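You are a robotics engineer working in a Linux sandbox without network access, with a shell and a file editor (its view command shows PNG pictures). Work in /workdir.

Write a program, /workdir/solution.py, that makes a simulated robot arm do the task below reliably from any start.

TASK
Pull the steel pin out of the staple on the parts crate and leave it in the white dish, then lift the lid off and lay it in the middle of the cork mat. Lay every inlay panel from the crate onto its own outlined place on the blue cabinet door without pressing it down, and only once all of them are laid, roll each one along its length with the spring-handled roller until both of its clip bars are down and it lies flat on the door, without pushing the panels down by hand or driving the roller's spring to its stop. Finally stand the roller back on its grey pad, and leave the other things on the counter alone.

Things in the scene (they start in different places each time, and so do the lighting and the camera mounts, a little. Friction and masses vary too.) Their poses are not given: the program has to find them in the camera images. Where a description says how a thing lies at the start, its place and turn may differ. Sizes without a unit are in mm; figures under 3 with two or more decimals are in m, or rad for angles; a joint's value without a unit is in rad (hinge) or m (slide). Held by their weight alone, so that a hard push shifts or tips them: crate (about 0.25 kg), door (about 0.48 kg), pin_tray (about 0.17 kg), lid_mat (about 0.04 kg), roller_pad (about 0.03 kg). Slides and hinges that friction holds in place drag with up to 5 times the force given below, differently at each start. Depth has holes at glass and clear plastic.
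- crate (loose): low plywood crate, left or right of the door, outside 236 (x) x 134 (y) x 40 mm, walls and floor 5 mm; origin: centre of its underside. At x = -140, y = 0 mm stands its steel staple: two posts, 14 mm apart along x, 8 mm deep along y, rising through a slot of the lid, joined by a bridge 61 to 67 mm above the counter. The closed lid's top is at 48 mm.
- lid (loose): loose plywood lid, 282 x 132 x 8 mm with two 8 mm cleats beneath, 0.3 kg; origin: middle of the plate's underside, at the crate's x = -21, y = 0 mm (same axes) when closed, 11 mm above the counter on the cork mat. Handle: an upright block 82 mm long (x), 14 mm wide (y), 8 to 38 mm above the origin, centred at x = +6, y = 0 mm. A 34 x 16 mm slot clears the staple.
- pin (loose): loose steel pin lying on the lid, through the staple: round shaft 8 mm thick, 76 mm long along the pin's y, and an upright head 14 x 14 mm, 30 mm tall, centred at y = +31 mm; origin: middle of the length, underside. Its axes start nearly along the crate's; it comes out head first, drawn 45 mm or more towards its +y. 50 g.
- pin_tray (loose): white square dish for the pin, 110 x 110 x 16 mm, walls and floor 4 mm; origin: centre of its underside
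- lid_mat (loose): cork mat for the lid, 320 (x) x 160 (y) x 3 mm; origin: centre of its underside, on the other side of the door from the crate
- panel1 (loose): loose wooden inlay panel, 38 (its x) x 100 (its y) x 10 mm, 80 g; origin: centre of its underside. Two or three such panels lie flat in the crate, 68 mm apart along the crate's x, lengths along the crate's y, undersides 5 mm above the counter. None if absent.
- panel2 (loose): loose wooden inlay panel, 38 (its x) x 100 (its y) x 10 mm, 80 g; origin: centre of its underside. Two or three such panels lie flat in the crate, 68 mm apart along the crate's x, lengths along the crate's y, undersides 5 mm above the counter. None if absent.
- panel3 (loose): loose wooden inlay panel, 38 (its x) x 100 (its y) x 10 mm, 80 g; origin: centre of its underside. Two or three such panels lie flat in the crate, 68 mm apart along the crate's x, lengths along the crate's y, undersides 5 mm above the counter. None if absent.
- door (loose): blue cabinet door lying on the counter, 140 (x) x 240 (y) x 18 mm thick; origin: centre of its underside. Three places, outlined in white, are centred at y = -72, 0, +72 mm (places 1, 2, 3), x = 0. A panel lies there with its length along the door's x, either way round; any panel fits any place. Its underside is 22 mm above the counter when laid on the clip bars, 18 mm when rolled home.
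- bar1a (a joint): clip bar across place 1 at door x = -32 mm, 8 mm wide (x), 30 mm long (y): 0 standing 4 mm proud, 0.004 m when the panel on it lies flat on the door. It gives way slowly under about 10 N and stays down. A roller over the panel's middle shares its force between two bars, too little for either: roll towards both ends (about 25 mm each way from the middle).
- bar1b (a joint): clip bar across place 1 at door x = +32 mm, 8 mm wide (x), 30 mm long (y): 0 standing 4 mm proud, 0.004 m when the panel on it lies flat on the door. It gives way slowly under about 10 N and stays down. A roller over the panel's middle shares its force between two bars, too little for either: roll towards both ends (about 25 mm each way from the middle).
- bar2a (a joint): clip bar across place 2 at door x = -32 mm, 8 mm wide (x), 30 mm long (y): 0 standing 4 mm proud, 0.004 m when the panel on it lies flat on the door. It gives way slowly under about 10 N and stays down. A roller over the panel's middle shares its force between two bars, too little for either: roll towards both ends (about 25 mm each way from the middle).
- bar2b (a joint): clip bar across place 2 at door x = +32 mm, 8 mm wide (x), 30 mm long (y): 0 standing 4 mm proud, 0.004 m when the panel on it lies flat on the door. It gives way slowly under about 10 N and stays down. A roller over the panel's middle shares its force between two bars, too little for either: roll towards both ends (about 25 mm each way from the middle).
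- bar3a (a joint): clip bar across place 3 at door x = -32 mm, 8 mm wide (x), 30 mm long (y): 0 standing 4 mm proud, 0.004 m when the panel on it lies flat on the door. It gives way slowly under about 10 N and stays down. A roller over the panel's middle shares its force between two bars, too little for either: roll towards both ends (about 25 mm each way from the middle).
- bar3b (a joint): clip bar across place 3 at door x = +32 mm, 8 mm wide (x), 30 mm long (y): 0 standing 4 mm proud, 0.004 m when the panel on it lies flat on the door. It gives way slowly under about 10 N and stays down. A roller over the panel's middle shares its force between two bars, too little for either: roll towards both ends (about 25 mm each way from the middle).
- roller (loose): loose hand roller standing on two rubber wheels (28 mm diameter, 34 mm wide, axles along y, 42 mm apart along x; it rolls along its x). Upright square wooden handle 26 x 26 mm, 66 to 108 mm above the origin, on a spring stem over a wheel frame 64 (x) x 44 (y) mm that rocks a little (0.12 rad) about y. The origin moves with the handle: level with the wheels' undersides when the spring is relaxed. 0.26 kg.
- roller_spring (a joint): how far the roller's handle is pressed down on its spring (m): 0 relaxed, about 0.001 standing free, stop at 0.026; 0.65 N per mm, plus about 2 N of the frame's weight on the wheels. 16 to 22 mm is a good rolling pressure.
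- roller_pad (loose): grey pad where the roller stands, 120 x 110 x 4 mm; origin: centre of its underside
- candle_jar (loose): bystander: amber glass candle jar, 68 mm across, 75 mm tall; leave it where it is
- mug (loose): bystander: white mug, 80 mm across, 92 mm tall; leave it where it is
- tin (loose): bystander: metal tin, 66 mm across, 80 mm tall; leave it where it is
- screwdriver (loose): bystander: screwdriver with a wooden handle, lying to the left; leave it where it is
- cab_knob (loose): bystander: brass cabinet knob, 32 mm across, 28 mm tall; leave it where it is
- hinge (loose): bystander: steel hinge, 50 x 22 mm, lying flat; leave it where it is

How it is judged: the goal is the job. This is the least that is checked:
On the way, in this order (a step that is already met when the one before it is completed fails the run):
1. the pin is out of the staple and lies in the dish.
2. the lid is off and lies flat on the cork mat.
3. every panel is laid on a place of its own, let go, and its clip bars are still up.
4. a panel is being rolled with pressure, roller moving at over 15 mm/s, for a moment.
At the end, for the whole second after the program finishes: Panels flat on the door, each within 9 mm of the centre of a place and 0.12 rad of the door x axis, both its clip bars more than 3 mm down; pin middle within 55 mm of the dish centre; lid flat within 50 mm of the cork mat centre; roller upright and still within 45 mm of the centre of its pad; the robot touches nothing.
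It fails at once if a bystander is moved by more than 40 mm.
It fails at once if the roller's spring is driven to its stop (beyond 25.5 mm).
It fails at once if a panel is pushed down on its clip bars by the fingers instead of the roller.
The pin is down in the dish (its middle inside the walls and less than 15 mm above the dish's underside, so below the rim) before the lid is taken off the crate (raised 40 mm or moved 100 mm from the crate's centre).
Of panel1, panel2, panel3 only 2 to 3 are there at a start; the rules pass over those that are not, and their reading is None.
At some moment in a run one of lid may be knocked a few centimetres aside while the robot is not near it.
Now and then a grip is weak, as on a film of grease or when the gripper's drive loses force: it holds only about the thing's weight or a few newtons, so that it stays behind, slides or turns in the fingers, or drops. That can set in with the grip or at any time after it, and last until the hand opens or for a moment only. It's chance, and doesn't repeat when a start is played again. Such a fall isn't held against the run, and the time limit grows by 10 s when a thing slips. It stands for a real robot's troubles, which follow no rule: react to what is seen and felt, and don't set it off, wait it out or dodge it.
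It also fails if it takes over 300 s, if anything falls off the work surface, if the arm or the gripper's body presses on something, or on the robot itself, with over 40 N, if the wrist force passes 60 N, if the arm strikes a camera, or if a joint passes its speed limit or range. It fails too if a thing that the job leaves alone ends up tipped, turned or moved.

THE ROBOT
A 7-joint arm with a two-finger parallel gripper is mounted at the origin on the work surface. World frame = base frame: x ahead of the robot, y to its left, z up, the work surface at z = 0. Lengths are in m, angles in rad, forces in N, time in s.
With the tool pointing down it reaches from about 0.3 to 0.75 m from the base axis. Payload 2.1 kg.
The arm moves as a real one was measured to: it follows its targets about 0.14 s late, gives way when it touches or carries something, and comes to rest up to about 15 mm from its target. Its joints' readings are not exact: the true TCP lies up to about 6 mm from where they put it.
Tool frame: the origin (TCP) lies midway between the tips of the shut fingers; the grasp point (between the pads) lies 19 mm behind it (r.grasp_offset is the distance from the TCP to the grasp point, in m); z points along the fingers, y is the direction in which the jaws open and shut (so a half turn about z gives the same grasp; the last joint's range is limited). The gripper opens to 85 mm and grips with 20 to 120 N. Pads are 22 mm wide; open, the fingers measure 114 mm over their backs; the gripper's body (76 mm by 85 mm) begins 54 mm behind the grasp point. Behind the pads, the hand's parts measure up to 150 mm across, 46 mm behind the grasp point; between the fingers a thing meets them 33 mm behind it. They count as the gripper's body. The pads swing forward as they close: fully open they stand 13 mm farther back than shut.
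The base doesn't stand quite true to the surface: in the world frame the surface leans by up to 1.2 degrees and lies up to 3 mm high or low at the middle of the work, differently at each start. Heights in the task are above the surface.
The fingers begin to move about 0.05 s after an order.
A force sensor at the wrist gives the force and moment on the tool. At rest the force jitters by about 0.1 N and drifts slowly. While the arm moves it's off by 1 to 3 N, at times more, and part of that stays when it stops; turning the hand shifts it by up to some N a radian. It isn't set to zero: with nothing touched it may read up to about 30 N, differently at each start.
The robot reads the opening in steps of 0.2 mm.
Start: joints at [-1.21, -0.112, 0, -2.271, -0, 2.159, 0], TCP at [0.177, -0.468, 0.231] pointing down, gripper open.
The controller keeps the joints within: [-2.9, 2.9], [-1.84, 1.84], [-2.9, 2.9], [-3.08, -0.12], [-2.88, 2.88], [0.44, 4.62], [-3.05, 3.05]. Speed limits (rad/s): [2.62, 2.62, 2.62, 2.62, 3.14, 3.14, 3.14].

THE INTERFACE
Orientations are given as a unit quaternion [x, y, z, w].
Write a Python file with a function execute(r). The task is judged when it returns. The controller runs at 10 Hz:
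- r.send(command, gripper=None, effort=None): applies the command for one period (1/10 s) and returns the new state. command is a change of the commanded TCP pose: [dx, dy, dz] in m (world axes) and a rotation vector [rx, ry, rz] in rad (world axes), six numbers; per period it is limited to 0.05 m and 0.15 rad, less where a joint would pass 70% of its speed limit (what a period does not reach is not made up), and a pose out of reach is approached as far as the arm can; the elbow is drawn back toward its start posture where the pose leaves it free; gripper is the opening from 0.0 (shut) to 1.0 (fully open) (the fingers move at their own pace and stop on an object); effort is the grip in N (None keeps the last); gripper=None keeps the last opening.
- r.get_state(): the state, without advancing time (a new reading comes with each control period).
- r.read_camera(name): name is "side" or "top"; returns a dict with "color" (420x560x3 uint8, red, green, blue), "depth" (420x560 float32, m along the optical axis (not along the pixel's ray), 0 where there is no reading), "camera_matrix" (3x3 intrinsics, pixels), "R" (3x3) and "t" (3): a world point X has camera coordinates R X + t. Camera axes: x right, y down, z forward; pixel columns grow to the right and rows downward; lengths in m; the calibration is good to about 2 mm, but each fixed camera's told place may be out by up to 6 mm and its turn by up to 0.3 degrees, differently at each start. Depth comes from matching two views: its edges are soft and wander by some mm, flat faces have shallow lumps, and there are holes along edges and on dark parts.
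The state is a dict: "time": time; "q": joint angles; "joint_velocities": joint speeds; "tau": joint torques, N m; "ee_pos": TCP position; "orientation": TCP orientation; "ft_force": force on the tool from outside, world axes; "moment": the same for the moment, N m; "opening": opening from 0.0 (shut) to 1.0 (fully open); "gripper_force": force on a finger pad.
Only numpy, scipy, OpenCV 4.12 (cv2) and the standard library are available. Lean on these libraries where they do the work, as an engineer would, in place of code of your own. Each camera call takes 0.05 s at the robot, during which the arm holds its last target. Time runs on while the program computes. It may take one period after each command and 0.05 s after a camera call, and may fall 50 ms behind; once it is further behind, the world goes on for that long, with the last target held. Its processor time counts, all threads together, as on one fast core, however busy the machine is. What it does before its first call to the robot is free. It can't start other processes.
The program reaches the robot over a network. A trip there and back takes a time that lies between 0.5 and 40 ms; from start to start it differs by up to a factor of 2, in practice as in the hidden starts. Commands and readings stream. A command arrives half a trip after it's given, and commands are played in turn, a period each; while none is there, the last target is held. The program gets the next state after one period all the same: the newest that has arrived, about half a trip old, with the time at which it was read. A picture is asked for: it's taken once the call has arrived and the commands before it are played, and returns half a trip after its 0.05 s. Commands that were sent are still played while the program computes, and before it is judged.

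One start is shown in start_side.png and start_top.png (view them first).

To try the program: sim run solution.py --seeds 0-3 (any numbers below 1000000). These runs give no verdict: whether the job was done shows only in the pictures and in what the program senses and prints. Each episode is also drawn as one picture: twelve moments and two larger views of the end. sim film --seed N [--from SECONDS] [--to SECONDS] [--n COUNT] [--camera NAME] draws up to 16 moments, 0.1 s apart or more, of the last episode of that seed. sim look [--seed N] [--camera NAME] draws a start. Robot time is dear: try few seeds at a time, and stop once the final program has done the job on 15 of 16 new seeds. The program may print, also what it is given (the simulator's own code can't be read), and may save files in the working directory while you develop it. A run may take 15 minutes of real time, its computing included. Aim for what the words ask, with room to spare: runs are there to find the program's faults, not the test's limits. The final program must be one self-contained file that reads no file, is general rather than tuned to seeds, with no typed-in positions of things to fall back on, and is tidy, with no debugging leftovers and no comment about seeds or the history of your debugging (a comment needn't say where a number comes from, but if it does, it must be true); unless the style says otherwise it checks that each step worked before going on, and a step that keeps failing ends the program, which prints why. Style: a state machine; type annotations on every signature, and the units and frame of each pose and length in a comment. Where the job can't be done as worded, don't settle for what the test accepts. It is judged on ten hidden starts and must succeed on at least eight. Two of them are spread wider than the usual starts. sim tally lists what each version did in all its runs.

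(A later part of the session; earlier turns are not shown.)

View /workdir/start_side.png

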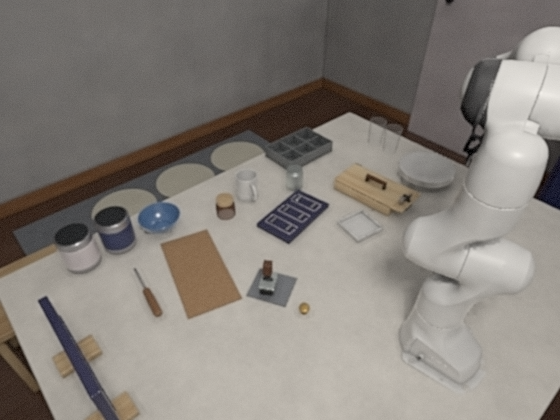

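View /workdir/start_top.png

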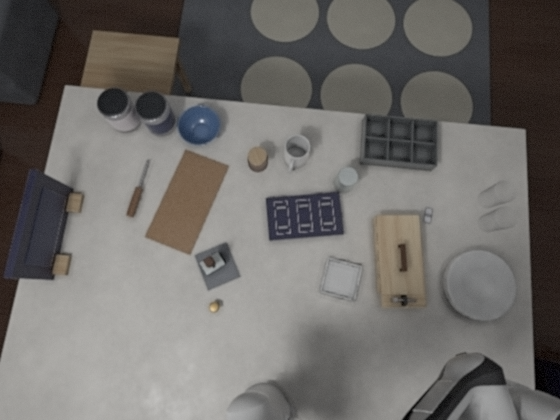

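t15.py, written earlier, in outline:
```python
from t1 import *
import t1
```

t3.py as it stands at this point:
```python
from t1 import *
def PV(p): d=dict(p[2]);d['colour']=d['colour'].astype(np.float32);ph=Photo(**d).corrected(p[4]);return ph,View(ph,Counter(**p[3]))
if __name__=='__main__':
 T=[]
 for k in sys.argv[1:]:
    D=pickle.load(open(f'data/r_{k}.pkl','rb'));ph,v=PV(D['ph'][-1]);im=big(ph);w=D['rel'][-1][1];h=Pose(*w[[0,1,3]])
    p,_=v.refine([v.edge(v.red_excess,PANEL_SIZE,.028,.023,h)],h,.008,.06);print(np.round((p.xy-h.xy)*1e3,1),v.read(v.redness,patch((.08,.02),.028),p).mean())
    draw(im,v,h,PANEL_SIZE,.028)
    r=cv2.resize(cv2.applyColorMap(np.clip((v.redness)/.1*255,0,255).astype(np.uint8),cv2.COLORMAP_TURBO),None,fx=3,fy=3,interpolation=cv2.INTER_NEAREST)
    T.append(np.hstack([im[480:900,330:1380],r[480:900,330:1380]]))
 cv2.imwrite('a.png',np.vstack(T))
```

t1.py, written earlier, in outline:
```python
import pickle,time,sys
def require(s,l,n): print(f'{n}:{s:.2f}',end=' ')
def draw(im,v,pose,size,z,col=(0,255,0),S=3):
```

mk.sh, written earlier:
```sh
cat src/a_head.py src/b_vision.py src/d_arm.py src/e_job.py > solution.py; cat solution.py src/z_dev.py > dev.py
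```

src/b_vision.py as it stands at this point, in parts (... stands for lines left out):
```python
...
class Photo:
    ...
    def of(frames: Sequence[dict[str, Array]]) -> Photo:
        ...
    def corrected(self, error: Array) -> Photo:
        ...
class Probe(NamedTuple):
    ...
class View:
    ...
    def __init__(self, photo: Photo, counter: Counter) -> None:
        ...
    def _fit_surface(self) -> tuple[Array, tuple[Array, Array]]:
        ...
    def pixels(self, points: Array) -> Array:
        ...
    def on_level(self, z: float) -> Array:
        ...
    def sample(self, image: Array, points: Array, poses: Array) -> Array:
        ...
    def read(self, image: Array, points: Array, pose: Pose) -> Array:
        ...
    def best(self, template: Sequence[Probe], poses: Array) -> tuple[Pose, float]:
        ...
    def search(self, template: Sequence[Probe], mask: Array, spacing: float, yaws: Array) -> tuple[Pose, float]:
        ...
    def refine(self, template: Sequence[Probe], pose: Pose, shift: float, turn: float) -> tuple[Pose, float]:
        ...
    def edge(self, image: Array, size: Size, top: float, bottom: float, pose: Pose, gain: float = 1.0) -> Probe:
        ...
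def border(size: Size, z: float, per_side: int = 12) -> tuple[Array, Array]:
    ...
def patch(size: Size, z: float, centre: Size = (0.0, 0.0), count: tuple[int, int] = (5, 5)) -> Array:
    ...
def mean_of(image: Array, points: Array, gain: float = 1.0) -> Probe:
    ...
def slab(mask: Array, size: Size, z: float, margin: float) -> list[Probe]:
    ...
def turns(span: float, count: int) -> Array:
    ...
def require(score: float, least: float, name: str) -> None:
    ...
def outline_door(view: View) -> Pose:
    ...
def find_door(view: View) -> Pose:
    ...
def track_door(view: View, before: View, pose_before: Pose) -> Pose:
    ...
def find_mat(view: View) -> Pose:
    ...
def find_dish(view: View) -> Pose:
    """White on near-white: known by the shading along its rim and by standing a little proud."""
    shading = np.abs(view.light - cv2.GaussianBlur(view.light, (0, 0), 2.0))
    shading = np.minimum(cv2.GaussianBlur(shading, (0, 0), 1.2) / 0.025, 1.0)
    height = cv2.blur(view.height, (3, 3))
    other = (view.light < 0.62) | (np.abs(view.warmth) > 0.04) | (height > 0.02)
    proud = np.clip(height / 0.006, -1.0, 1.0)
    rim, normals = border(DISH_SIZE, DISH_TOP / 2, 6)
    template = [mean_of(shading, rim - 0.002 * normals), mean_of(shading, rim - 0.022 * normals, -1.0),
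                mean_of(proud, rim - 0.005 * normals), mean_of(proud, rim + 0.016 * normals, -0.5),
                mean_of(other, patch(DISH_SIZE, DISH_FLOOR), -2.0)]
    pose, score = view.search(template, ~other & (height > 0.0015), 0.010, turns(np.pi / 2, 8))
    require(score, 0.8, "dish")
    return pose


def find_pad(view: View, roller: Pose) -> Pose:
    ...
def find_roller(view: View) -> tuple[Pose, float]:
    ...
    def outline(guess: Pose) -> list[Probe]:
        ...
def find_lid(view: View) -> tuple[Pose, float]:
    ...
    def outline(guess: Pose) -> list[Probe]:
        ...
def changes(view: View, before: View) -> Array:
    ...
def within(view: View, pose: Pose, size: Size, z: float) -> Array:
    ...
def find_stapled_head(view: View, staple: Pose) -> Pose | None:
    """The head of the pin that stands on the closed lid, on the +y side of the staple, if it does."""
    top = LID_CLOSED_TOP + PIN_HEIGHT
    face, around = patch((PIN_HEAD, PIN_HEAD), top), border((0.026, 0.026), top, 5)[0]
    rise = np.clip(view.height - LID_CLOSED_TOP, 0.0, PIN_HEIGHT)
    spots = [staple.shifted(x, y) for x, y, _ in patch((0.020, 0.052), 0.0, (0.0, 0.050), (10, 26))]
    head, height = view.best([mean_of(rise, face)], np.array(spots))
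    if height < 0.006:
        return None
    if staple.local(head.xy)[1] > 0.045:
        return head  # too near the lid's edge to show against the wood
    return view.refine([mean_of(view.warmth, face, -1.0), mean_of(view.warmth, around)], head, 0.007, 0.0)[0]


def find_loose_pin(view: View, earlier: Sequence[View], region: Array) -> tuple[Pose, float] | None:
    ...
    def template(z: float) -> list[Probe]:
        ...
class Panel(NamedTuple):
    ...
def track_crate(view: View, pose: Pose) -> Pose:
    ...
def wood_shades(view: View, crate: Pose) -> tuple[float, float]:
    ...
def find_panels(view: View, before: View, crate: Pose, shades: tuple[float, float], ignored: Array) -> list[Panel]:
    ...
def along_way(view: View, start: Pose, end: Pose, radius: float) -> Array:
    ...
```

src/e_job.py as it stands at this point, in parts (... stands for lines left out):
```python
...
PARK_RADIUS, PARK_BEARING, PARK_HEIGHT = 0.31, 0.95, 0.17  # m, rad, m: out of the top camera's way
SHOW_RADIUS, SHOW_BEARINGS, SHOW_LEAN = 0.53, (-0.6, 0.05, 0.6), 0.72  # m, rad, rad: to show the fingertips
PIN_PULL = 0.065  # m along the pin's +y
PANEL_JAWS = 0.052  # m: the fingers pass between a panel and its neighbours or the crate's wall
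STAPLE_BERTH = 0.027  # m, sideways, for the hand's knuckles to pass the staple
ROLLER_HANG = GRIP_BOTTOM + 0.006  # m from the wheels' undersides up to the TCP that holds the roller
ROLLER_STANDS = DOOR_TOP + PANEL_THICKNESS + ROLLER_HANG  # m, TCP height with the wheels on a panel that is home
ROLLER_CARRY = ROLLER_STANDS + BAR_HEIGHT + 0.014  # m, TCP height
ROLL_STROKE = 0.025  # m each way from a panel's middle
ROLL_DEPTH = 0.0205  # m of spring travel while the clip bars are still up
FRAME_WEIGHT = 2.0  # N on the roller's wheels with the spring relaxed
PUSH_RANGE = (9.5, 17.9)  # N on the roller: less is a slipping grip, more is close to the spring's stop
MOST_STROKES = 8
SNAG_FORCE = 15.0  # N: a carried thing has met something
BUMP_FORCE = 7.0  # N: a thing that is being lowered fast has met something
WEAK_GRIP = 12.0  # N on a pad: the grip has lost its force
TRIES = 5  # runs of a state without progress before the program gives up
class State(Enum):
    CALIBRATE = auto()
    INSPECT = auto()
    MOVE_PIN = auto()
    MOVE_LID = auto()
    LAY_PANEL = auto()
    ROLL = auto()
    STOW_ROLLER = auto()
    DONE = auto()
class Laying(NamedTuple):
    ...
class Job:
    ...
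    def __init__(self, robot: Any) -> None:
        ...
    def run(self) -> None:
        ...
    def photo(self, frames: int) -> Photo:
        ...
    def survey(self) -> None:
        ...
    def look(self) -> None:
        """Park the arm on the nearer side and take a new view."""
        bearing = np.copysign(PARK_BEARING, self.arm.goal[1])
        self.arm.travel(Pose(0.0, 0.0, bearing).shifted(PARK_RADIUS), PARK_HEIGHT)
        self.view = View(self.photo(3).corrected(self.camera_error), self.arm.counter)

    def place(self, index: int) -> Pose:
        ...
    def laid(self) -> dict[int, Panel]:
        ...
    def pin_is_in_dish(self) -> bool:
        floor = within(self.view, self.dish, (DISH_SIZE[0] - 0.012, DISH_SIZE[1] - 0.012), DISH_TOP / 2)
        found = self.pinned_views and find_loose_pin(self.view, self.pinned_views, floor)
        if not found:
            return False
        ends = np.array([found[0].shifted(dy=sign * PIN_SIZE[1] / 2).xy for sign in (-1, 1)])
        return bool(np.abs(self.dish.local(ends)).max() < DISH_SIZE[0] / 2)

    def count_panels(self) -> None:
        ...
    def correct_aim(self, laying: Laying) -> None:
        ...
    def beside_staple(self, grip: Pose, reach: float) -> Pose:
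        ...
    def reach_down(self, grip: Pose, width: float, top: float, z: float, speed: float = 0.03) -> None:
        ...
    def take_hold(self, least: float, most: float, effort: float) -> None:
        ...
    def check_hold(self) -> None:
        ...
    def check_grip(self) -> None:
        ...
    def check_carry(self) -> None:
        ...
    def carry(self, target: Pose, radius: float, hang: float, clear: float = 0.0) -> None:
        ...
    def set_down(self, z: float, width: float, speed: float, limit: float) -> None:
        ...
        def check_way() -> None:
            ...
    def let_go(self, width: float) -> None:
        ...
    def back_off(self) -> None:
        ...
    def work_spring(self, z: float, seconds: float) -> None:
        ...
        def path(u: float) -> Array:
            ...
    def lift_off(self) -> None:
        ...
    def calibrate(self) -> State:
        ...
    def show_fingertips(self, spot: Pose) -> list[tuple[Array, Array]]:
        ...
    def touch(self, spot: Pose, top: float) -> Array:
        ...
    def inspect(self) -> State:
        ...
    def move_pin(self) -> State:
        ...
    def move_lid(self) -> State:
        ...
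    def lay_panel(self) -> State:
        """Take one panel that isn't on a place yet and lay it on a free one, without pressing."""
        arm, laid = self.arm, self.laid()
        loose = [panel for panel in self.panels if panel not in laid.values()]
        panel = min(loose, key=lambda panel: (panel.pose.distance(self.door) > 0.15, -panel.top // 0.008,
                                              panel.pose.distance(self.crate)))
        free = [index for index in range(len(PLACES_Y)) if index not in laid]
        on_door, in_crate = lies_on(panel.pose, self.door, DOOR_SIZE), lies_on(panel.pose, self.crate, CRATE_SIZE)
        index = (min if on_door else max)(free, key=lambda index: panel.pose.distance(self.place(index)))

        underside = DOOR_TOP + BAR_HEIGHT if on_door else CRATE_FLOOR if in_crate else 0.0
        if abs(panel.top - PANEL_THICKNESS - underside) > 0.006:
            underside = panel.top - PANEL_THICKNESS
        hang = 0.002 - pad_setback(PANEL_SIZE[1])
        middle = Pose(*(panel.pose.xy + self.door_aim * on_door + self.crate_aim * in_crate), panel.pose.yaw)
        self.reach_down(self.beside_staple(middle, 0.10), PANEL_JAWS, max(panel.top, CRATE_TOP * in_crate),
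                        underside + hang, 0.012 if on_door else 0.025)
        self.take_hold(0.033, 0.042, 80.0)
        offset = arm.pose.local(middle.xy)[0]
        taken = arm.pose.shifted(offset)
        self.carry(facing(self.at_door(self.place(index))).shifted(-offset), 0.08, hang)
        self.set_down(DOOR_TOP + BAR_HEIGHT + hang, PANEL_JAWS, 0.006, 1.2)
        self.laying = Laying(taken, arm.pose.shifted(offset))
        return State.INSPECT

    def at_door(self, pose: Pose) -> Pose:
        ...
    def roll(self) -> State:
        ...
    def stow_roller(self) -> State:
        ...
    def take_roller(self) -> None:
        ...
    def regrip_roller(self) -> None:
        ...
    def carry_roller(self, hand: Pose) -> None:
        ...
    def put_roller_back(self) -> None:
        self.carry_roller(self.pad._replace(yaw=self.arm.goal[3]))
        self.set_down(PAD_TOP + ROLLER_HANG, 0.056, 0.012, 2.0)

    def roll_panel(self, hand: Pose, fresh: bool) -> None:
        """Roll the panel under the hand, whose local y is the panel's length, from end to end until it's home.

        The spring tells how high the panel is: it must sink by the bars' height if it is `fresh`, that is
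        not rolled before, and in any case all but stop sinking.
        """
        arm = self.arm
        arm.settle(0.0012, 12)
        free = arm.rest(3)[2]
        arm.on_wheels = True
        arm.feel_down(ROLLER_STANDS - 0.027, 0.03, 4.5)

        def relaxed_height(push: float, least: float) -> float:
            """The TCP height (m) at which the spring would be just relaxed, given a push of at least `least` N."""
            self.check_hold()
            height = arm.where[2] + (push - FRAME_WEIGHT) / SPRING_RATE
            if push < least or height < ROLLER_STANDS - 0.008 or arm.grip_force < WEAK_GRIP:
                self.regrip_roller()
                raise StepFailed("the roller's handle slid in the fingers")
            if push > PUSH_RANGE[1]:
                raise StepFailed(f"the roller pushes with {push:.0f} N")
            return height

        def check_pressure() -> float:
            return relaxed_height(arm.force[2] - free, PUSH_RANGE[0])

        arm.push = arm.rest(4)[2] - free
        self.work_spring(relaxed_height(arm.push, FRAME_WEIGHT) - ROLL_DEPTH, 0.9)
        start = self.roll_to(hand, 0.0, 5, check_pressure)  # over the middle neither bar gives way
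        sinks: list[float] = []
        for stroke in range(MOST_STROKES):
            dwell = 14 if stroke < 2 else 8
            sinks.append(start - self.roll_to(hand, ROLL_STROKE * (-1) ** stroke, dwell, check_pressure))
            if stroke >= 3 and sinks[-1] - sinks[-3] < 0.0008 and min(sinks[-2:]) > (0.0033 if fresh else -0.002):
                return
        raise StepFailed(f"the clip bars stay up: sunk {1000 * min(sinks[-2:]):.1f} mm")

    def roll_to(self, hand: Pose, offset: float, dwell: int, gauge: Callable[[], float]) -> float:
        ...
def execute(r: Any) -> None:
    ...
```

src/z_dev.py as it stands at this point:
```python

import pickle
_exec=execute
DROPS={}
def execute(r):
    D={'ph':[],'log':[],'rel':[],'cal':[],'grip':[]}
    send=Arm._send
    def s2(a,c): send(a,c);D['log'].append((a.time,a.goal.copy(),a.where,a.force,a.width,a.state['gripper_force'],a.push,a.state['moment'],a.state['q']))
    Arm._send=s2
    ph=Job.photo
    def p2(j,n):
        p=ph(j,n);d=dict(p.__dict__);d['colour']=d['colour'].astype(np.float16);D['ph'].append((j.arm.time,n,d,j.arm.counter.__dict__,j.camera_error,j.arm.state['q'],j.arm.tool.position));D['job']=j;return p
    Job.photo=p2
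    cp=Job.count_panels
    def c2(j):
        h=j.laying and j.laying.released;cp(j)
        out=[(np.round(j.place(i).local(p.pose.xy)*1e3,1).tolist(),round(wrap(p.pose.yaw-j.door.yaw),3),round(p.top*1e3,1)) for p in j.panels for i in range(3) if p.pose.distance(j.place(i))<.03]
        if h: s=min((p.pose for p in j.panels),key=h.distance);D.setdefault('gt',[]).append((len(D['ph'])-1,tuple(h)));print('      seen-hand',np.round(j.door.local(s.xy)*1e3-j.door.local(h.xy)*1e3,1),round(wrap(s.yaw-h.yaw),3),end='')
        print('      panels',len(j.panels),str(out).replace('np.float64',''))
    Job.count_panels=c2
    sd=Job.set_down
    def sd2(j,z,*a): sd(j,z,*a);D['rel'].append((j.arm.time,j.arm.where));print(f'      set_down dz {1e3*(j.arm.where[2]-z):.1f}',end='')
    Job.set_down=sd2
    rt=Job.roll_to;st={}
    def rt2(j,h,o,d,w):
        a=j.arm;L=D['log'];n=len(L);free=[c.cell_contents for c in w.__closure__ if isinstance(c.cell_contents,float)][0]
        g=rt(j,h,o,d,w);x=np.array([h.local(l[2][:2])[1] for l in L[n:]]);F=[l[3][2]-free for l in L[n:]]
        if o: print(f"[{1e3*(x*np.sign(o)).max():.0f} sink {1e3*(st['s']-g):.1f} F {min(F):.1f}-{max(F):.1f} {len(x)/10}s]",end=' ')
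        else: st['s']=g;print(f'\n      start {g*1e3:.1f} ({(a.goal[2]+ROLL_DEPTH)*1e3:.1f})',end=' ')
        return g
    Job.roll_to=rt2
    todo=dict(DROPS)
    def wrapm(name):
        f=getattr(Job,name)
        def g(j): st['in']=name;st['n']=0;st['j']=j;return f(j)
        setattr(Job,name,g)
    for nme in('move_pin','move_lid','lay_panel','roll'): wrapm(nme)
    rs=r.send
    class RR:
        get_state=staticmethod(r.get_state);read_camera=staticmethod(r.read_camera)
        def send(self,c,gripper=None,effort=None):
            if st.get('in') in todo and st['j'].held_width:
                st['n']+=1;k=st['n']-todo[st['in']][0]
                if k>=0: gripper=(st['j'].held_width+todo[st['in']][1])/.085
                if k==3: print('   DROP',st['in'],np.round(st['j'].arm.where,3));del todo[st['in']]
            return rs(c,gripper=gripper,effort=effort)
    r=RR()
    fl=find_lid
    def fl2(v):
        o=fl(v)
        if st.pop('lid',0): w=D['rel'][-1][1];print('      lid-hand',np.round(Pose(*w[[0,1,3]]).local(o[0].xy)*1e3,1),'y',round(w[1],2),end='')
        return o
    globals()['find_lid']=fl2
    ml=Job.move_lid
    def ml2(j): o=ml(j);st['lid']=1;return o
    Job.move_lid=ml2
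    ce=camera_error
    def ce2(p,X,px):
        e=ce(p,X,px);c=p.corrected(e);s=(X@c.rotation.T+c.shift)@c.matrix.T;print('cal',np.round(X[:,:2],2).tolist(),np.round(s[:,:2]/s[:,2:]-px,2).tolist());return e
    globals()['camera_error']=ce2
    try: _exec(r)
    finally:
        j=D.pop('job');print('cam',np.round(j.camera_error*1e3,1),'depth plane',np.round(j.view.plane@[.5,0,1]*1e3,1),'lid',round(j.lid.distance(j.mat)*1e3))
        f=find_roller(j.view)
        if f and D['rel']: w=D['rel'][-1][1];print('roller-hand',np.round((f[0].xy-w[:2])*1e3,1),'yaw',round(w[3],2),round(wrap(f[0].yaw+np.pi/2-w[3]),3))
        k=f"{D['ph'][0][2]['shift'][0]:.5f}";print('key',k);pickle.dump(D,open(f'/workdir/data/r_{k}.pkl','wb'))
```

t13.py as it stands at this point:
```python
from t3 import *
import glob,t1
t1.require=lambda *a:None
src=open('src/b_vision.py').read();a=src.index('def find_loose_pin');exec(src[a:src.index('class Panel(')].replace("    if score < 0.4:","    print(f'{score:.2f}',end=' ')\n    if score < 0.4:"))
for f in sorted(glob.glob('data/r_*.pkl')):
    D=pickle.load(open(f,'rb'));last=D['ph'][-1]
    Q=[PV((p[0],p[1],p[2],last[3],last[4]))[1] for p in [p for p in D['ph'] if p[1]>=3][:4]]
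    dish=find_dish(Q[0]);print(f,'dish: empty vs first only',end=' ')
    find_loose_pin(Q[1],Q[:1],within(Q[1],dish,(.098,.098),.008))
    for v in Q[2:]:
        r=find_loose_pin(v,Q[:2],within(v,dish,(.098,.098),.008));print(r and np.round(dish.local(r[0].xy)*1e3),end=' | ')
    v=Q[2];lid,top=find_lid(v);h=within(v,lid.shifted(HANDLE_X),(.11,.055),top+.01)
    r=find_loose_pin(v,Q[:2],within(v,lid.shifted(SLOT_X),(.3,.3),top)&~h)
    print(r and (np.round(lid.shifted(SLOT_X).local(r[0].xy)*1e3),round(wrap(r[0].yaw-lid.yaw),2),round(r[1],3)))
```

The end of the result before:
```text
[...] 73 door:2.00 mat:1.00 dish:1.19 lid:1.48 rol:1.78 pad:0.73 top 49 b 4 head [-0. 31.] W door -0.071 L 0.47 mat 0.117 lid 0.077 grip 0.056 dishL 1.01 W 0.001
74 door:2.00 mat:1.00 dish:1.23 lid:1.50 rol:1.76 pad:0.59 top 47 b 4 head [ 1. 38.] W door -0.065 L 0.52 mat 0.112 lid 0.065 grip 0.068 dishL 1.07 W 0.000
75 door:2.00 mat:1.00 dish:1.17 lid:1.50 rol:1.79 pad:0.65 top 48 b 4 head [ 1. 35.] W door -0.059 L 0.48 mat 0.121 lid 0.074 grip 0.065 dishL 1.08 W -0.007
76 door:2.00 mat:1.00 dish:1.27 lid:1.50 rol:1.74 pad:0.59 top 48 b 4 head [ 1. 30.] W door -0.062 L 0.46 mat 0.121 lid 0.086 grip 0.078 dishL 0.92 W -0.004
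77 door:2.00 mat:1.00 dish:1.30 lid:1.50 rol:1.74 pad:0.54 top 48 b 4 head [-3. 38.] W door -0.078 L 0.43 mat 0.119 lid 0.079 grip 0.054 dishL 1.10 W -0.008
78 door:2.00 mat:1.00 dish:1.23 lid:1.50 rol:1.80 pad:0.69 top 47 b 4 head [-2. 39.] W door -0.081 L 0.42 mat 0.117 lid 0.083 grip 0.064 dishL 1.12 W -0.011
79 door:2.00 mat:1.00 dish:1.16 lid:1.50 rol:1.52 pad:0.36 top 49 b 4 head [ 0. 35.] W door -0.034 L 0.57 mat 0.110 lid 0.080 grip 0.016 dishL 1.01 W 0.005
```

```bash
cd /workdir && sed -i 's/other = (view.light < 0.62)/other = (view.light < 0.52)/' src/b_vision.py && python3 t15.py 15 71 79 58 41 34 35 36 53 61 49 21 >/dev/null; cat > t17.py <<'E'
from t15 import *
t1.require=lambda *a:None
T=[];H=[]
for s in K:
    ph,v=load(s);im=big(ph,5);rol,b=find_roller(v);draw(im,v,rol,FRAME_SIZE,b+FRAME_TOP,S=5);draw(im,v,rol,(.026,.026),b+GRIP_TOP,(0,0,255),5)
    u,w=(v.pixels(np.r_[rol.xy,.06])*5).astype(int);a=im[w-90:w+90,u-90:u+90].copy();cv2.putText(a,s,(5,18),0,.6,(0,0,255),2);T.append(a)
    lid,top=find_lid(v);head=find_stapled_head(v,lid.shifted(SLOT_X));draw(im,v,head,(.014,.014),.078,(0,0,255),5)
    u,w=(v.pixels(np.r_[lid.shifted(SLOT_X,.015).xy,.06])*5).astype(int);a=im[w-60:w+60,u-90:u+90].copy();H.append(a)
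    d=find_dish(v)
cv2.imwrite('a.png',np.vstack([np.hstack(X[i:i+10]) for i in range(0,60,10) for X in(T[1:],H[1:])]))
E
python3 t17.py
```

View /workdir/sheet0.png

View /workdir/a.png

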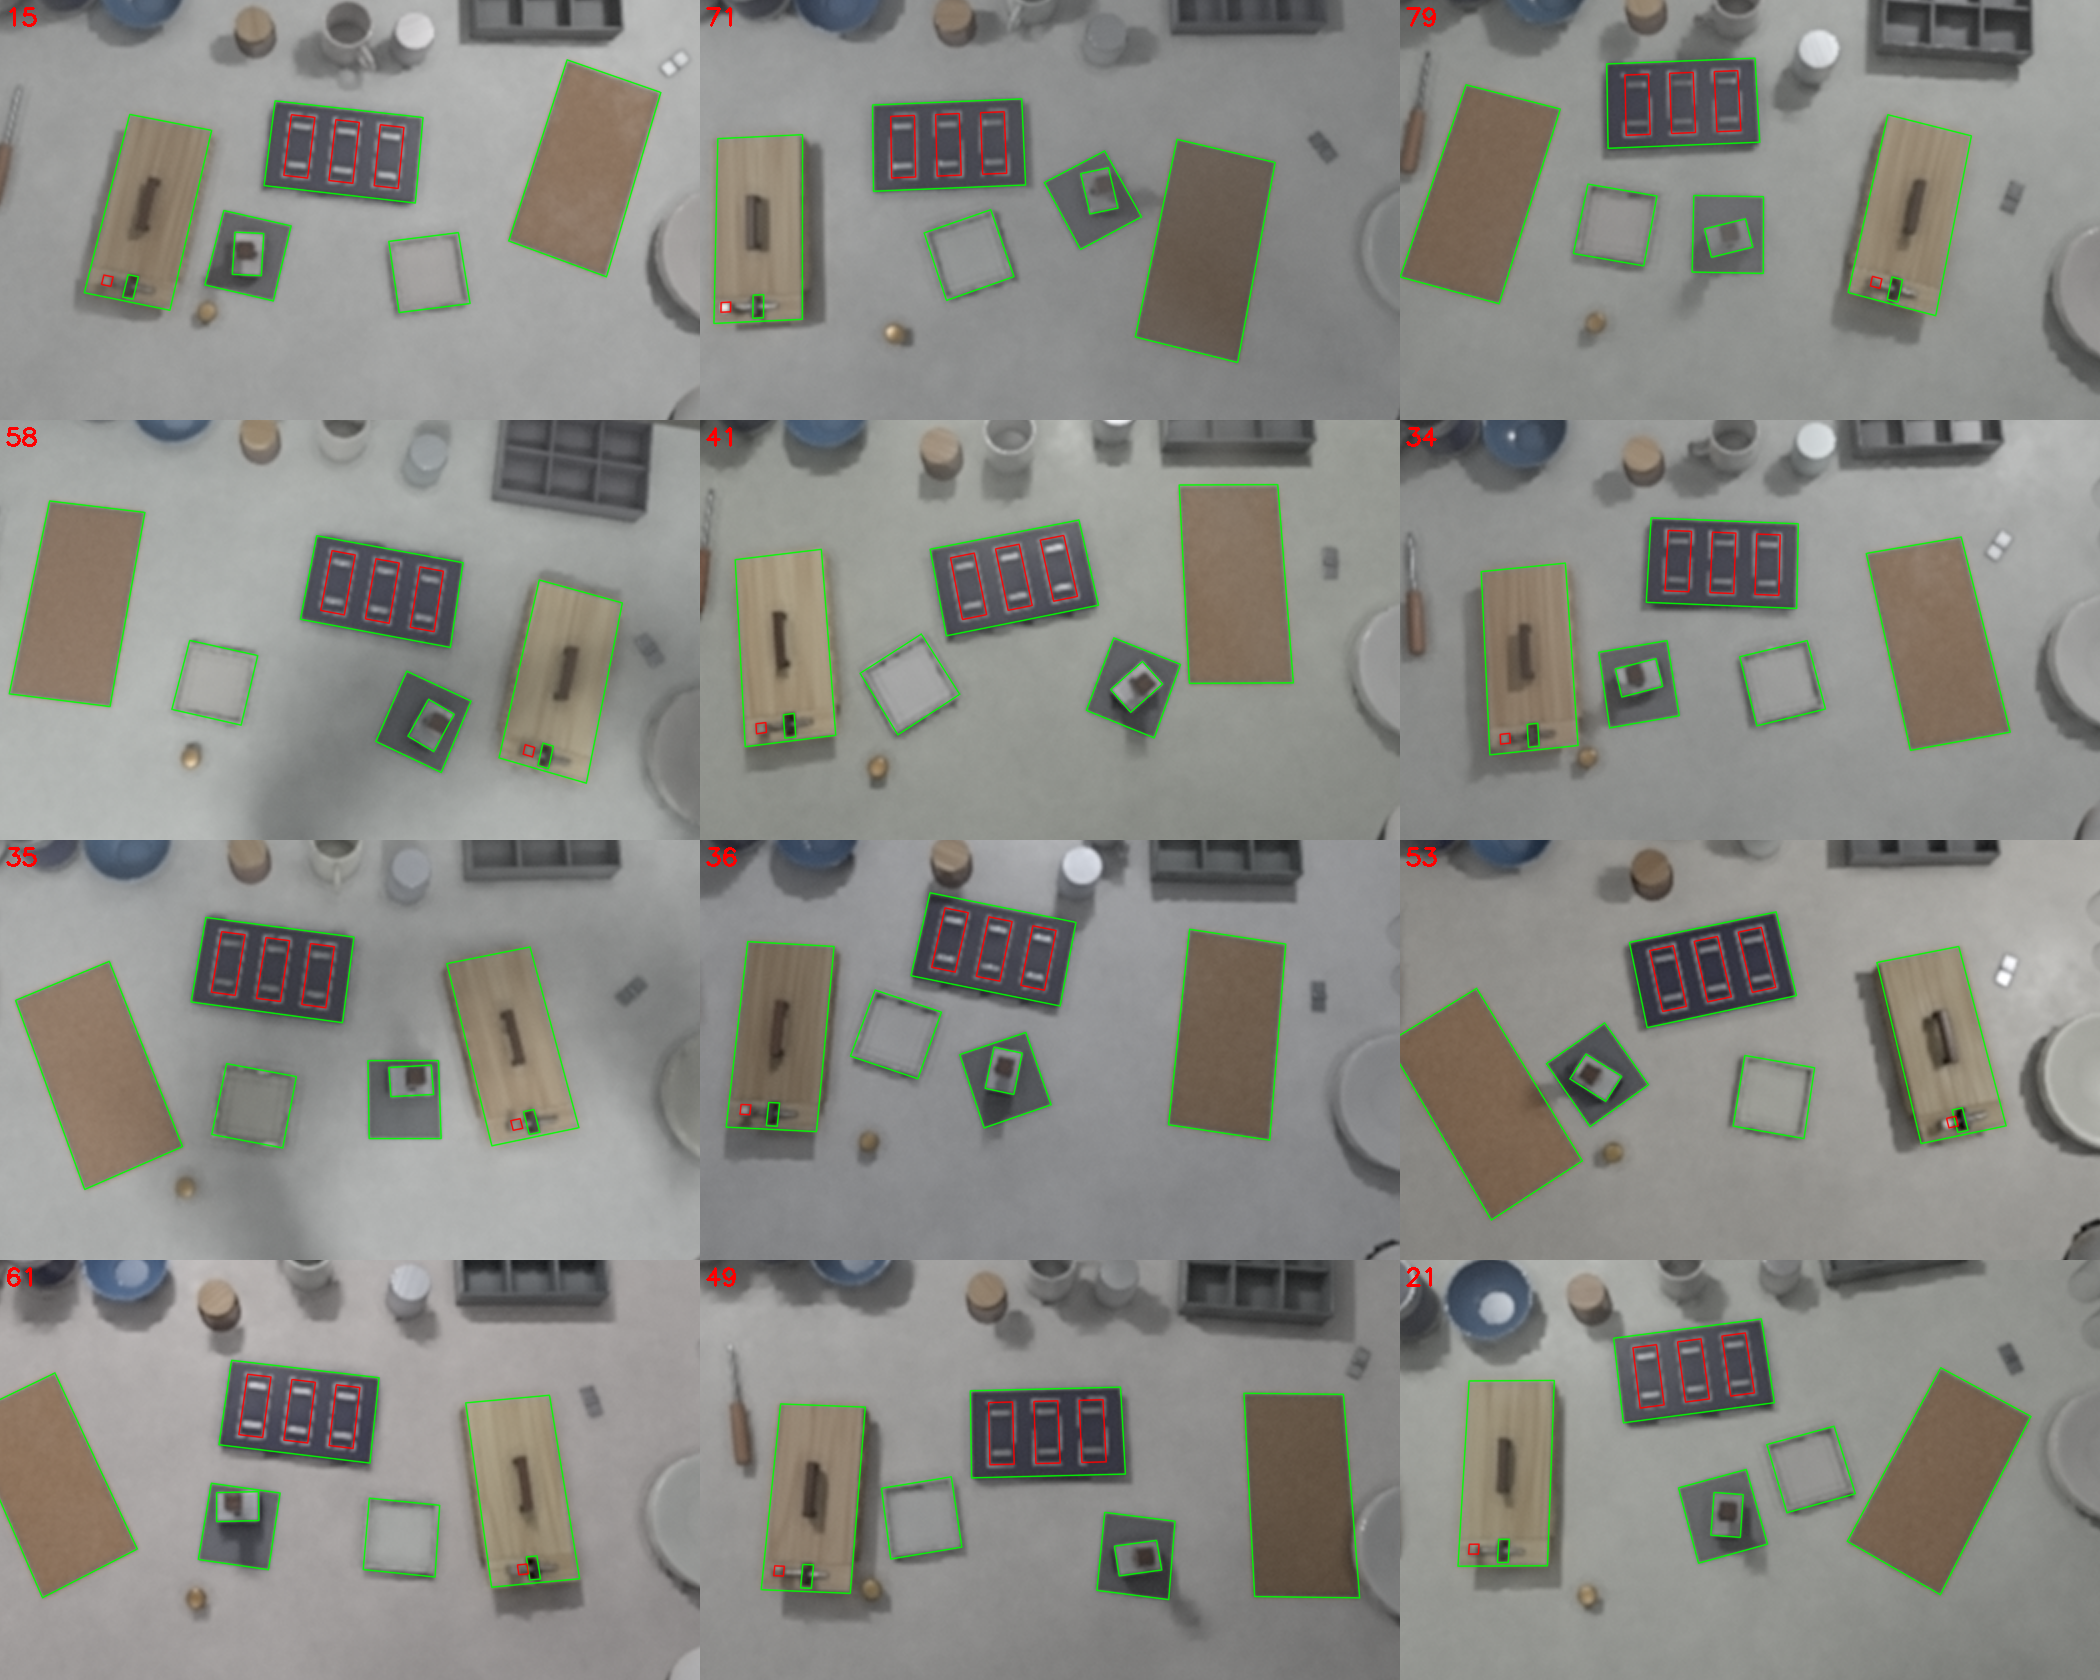

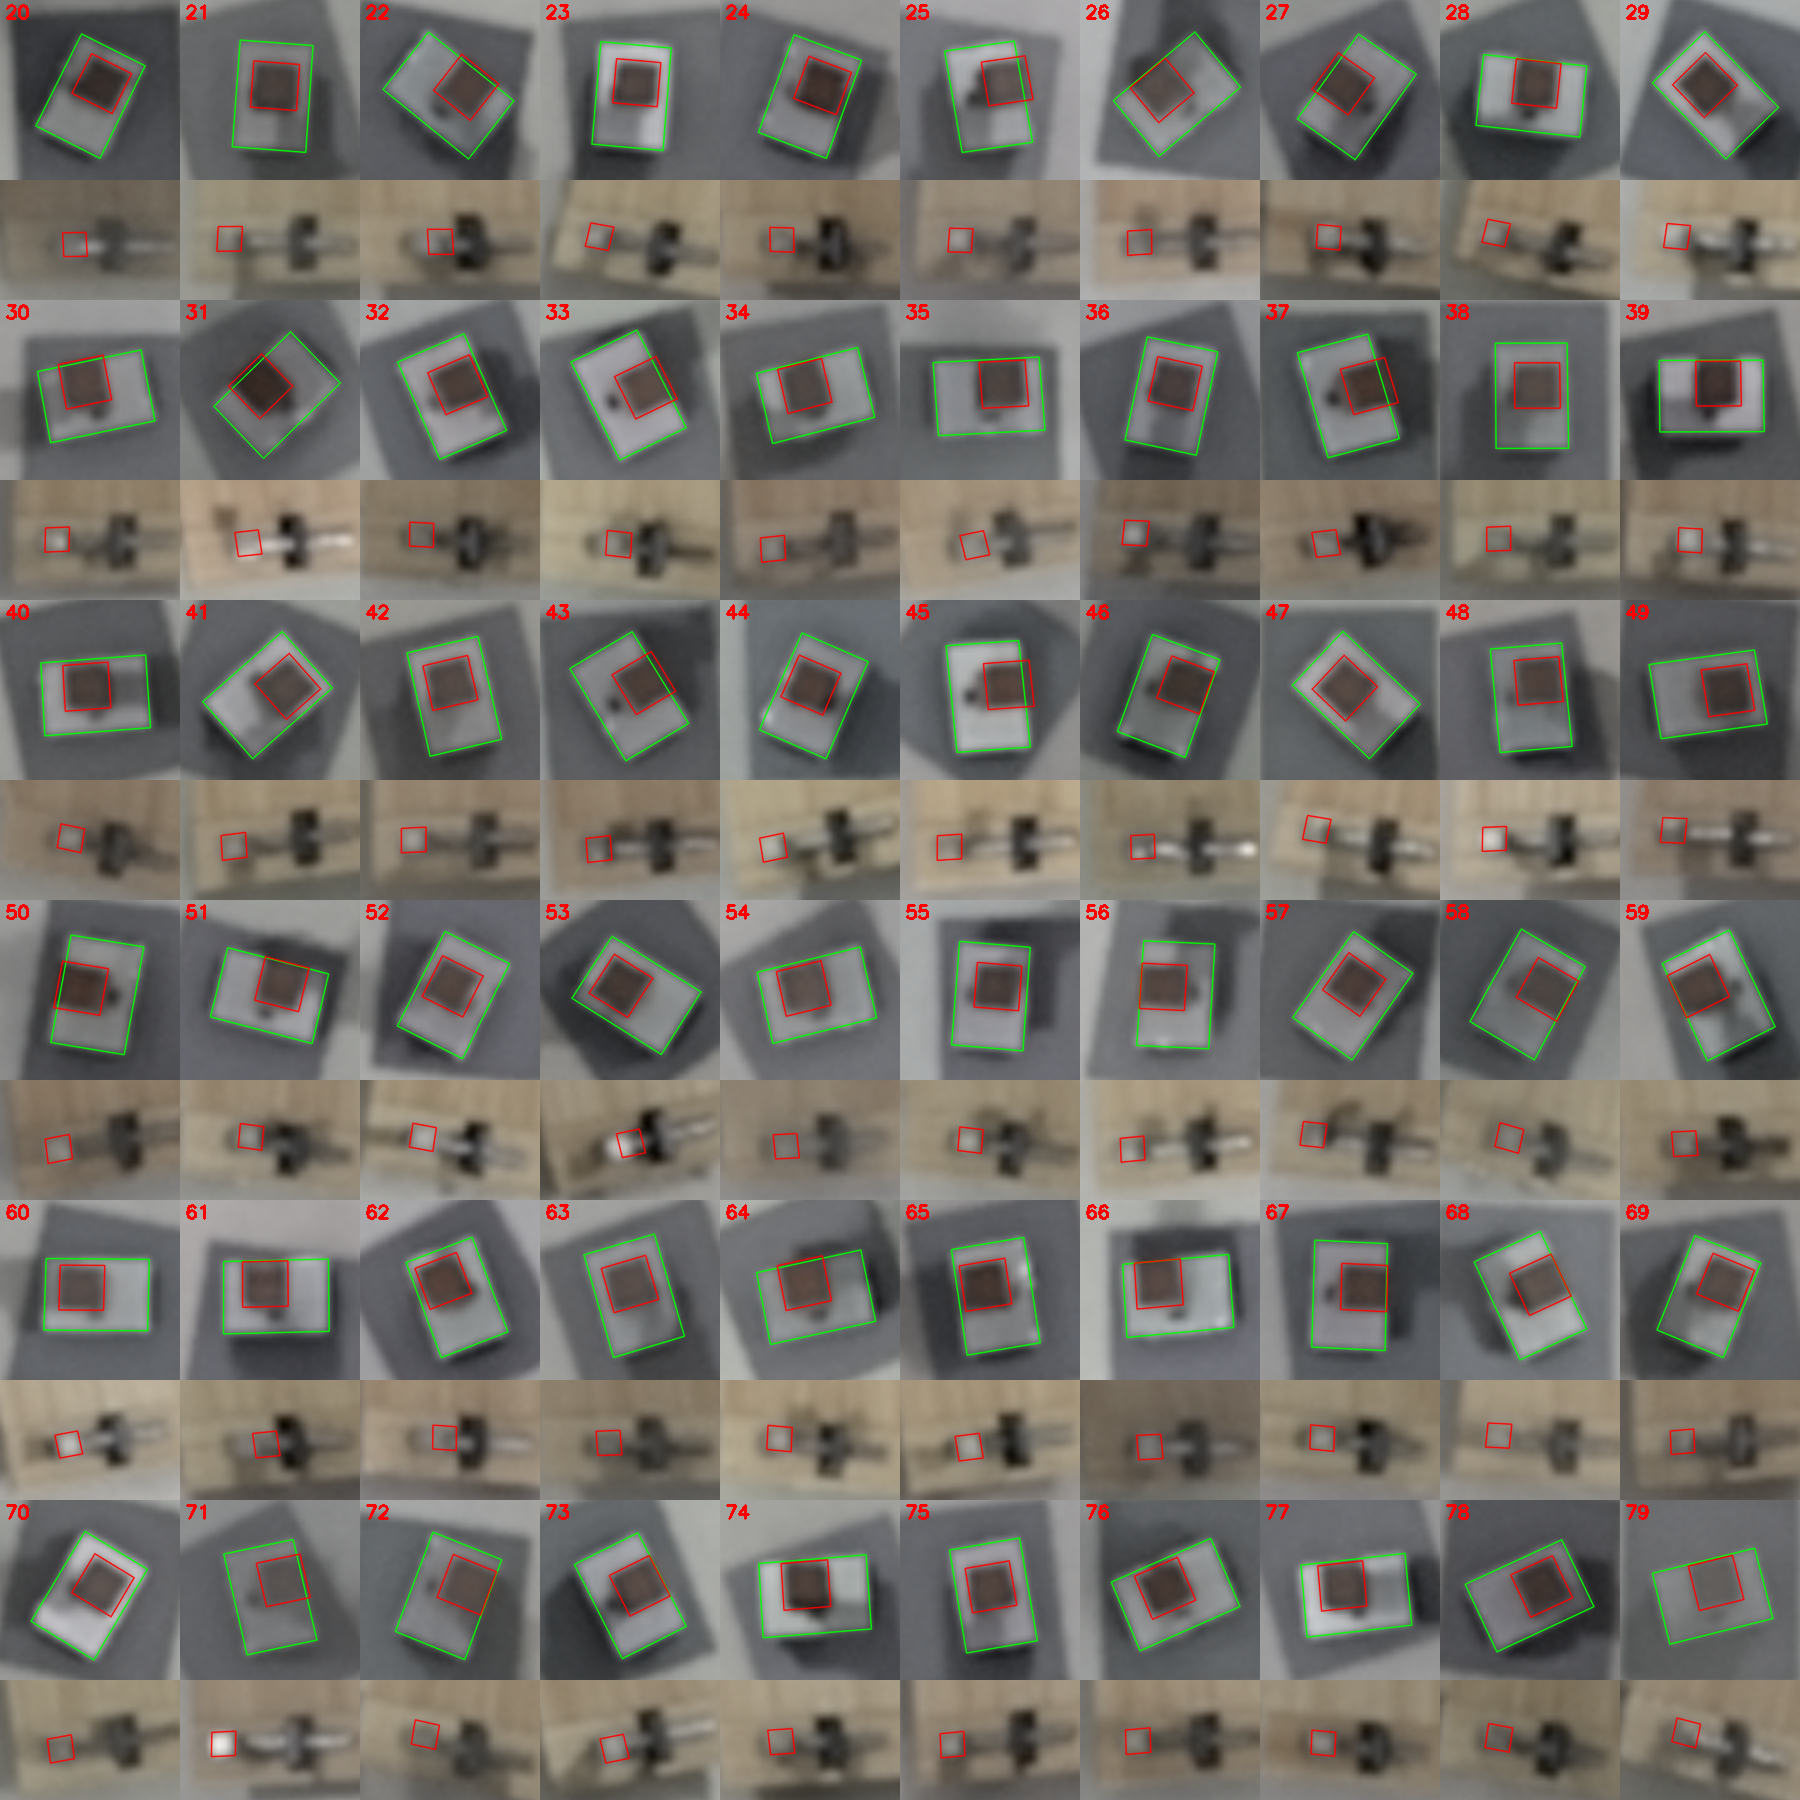

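```bash
cd /workdir && python3 - <<'E'
def rep(a,b):
    global s
    assert s.count(a)==1,(s.count(a),a)
    s=s.replace(a,b)
s=open('src/b_vision.py').read()
rep('''    return view.refine([mean_of(view.warmth, face, -1.0), mean_of(view.warmth, around)], head, 0.007, 0.0)[0]
''','''    head, _ = view.refine([mean_of(view.warmth, face, -1.0), mean_of(view.warmth, around)], head, 0.007, 0.0)
    return head.shifted(dy=max(0.029 - staple.local(head.xy)[1], 0.0))  # the grey staple draws the match its way
''')
open('src/b_vision.py','w').write(s)
s=open('src/e_job.py').read()
rep('''        floor = within(self.view, self.dish, (DISH_SIZE[0] - 0.012, DISH_SIZE[1] - 0.012), DISH_TOP / 2)
        found = self.pinned_views and find_loose_pin(self.view, self.pinned_views, floor)
''','''        around = within(self.view, self.dish, (DISH_SIZE[0] + 0.06, DISH_SIZE[1] + 0.06), DISH_FLOOR)
        found = self.pinned_views and find_loose_pin(self.view, self.pinned_views, around)
''')
rep("< DISH_SIZE[0] / 2)","< DISH_SIZE[0] / 2 - 0.004)")
rep("height < ROLLER_STANDS - 0.008 or arm","abs(height - ROLLER_STANDS - BAR_HEIGHT / 2) > 0.007 or arm")
rep('''        The spring tells how high the panel is: it must sink by the bars' height if it is `fresh`, that is
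        not rolled before, and in any case all but stop sinking.
''','''        The spring tells how high the panel is. It must all but stop sinking, with both ends level, and have
        sunk by the bars' height or, unless it is `fresh` (not rolled before), be as low as the door lets it.
''')
rep('''            if stroke >= 3 and sinks[-1] - sinks[-3] < 0.0008 and min(sinks[-2:]) > (0.0033 if fresh else -0.002):
                return
''','''            if stroke >= 3 and sinks[-1] - sinks[-3] < 0.0008 and np.ptp(sinks[-2:]) < 0.0012:
                if min(sinks[-2:]) > (0.0033 if fresh else min(0.0033, start - ROLLER_STANDS - 0.0025)):
                    return
''')
rep('''        index = (min if on_door else max)(free, key=lambda index: panel.pose.distance(self.place(index)))
''','''        clear = [index for index in free if not any(
            lies_on(other.pose, self.place(index), (0.2, 0.1)) for other in loose if other is not panel)]
        index = (min if on_door else max)(clear or free, key=lambda index: panel.pose.distance(self.place(index)))
''')
rep('''        """Park the arm on the nearer side and take a new view."""
        bearing = np.copysign(PARK_BEARING, self.arm.goal[1])
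''','''        """Park the arm on the nearer side, or change sides if it's parked already, and take a new view."""
        parked = abs(np.hypot(*self.arm.goal[:2]) - PARK_RADIUS) + abs(self.arm.goal[2] - PARK_HEIGHT) < 1e-6
        bearing = np.copysign(PARK_BEARING, self.arm.goal[1]) * (-1 if parked else 1)
''')
open('src/e_job.py','w').write(s)
s=open('src/z_dev.py').read()
rep("        f=find_roller(j.view)\n        if f and D['rel']: w=D['rel'][-1][1];print('roller-hand',np.round((f[0].xy-w[:2])*1e3,1),'yaw',round(w[3],2),round(wrap(f[0].yaw+np.pi/2-w[3]),3))\n","")
open('src/z_dev.py','w').write(s)
E
sh mk.sh
cat > t18.py <<'E'
from t3 import *
import t1,glob
t1.require=lambda *a:None
for f in sorted(glob.glob('data/r_*.pkl')):
    D=pickle.load(open(f,'rb'));last=D['ph'][-1]
    Q=[(p[0],PV((p[0],p[1],p[2],last[3],last[4]))[1]) for p in D['ph'] if p[1]>=3];first=Q[0][1]
    crate=find_lid(first)[0].shifted(.021);sh=None;d0=find_door(first);out=[];dd=[];dish=find_dish(first)
    r=find_loose_pin(Q[3][1],[first,Q[1][1]],within(Q[3][1],dish,(.17,.17),.004))
    e=r and np.abs(dish.local(np.array([r[0].shifted(dy=s*.038).xy for s in(-1,1)]))).max().round(3)
    for t,v in Q[:14]:
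        lid,top=find_lid(v)
        if lid.distance(crate)<.3: continue
        crate=track_crate(v,crate);s=wood_shades(v,crate);sh=sh or s;door=track_door(v,first,d0);dd.append(door.distance(d0)*1e3)
        P=find_panels(v,first,crate,sh,within(v,lid,(.29,.142),top))
        out.append(f'{s[0]/sh[0]:.2f}:'+','.join(('c' if lies_on(p.pose,crate,CRATE_SIZE) else 'd')+f'{np.median(v.read(v.redness,patch((.08,.025),p.top),p.pose))/sh[1]:.2f}' for p in P))
    if sh: print(f[7:-4],'pin',e,f'door {max(dd):.1f} ply/panel {sh[0]/sh[1]:.2f} {sh[1]:.2f}',' '.join(out[:6]))
E
python3 t18.py
```

```text
-0.00548 pin 0.041 door 0.3 ply/panel 0.57 0.15 1.00:c0.97,c0.97,c1.00 0.98:d0.98,c0.98,c0.99 0.96:d0.99,d0.99,c0.98 0.92:d0.99,d0.96,d0.97 0.92:d0.98,d0.97,d0.98 0.92:d0.96,d0.98,d0.98
-0.00658 pin 0.03 door 1.1 ply/panel 0.65 0.16 1.00:c1.00,c1.00 1.00:d1.00,c1.02 0.99:d0.99,c1.01 0.99:d1.01,d1.02 0.98:d1.01,d1.00 1.01:d1.01,d1.01
-0.01063 pin 0.086 door 2.5 ply/panel 0.48 0.16 1.00:c1.05,c0.97 0.98:c0.95,c0.90 1.00:c0.95,c0.91 1.02:c0.97,c0.92 0.98:c0.96,c0.91 1.00:c0.96,c0.90
-0.01477 pin 0.037 door 0.3 ply/panel 0.61 0.17 1.00:c0.99,c1.00,c0.98 0.94:d0.98,c0.99,c0.97 0.94:d0.97,d0.97,c0.98 0.92:d1.01,d0.99,d1.00 0.88:d0.95,d0.96,d0.95 0.88:d0.97,d0.96,d0.96
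-0.01877 pin 0.041 door 0.8 ply/panel 0.58 0.15 1.00:c1.05,c0.97,c0.90 0.96:d1.07,c1.04,c0.94 0.95:d1.07,d1.08,c0.94 0.88:d0.97,d0.98,d0.95 0.88:d0.97,d0.95,d0.97
-0.02935 pin 0.032 door 1.8 ply/panel 0.36 0.16 1.00:c1.00,c1.00 0.77:d1.03,c0.86 0.79:d0.99,c0.85 0.80:d1.01,d1.02 0.77:d1.03,d1.00
-0.03568 pin 0.035 door 0.2 ply/panel 0.72 0.15 1.00:c1.00,c0.99,c0.99 1.03:d0.93,c1.00,c0.99 1.02:d0.97,d0.91,c0.98 1.04:d0.99,d0.93,d0.97 1.03:d0.98,d0.97,d0.92
-0.03817 pin 0.072 door 24.4 ply/panel 0.53 0.21 1.00:c0.99,c1.00,c0.97 0.91:c1.00,d0.96,c0.98 0.85:d0.94,d0.95,c0.97 0.80:d0.96,d0.95,d0.94 0.79:d0.96,d0.93,d0.94 0.80:d0.97,d0.94,d0.94
0.00315 pin 0.031 door 0.4 ply/panel 0.59 0.20 1.00:c0.99,c0.98,c0.99 0.91:d0.96,c1.00,c0.97 0.90:d0.94,d0.96,c0.98 0.85:d0.94,d0.93,d0.96 0.86:d0.94,d0.93,d0.97 0.87:d0.94,d0.97,d0.93
0.01606 pin 0.028 door 0.3 ply/panel 0.64 0.15 1.00:c1.00,c0.99,c0.97 1.00:d1.01,c1.00,c1.00 0.99:d0.99,d1.01,c0.97 1.01:d1.02,d1.00,c0.99 0.99:d1.01,d0.99,d1.02 1.02:d1.01,d1.02,d1.03
0.01706 pin 0.032 door 0.8 ply/panel 0.57 0.18 1.00:c1.00,c0.98,c0.98 1.00:c1.00,c0.98,c0.97 0.90:d0.97,c0.99,c0.97 0.92:d0.99,d1.00,c1.03 0.94:d1.02,d1.00,d1.01 0.92:d0.99,d0.97,d0.97
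0.02167 pin 0.031 door 0.3 ply/panel 0.77 0.14 1.00:c1.00,c0.98 1.03:d0.95,c1.01 1.02:d1.02,c1.00 1.03:d1.02,c1.01 1.02:d1.04,d1.02 1.02:d1.04,d1.01
0.02319 pin 0.03 door 23.7 ply/panel 0.64 0.12 1.00:c0.99,c1.00 0.97:d0.97,c0.98 1.00:d0.98,c1.00 1.00:d0.99,d1.00 1.00:d1.02,d1.01 1.00:d1.01,d1.00
0.03651 pin 0.031 door 0.6 ply/panel 0.62 0.16 1.00:c1.01,c0.97 0.95:d1.02,c1.00 0.94:d1.02,d1.04 0.91:d1.01,d0.99
0.04059 pin 0.029 door 0.3 ply/panel 0.45 0.18 1.00:c1.02,c0.98,c0.90 0.84:d0.97,c0.89,c0.83 0.80:d0.95,d0.97,c0.82 0.78:d0.95,d0.96,c0.81 0.73:d0.95,d0.95,d0.97 0.75:d0.95,d0.95,d0.97
0.06549 pin 0.03 door 0.5 ply/panel 0.54 0.18 1.00:c0.99,c1.01 1.02:d0.98,c1.00 1.02:d0.98,d0.99 0.99:d0.96,d0.98
0.06712 pin 0.03 door 0.3 ply/panel 0.71 0.14 1.00:c1.00,c0.99 1.01:d1.04,c1.01 0.98:d0.99,d1.01 1.02:d1.03,d1.05 1.01:d1.03,d1.04 0.98:d1.00,d1.01
```

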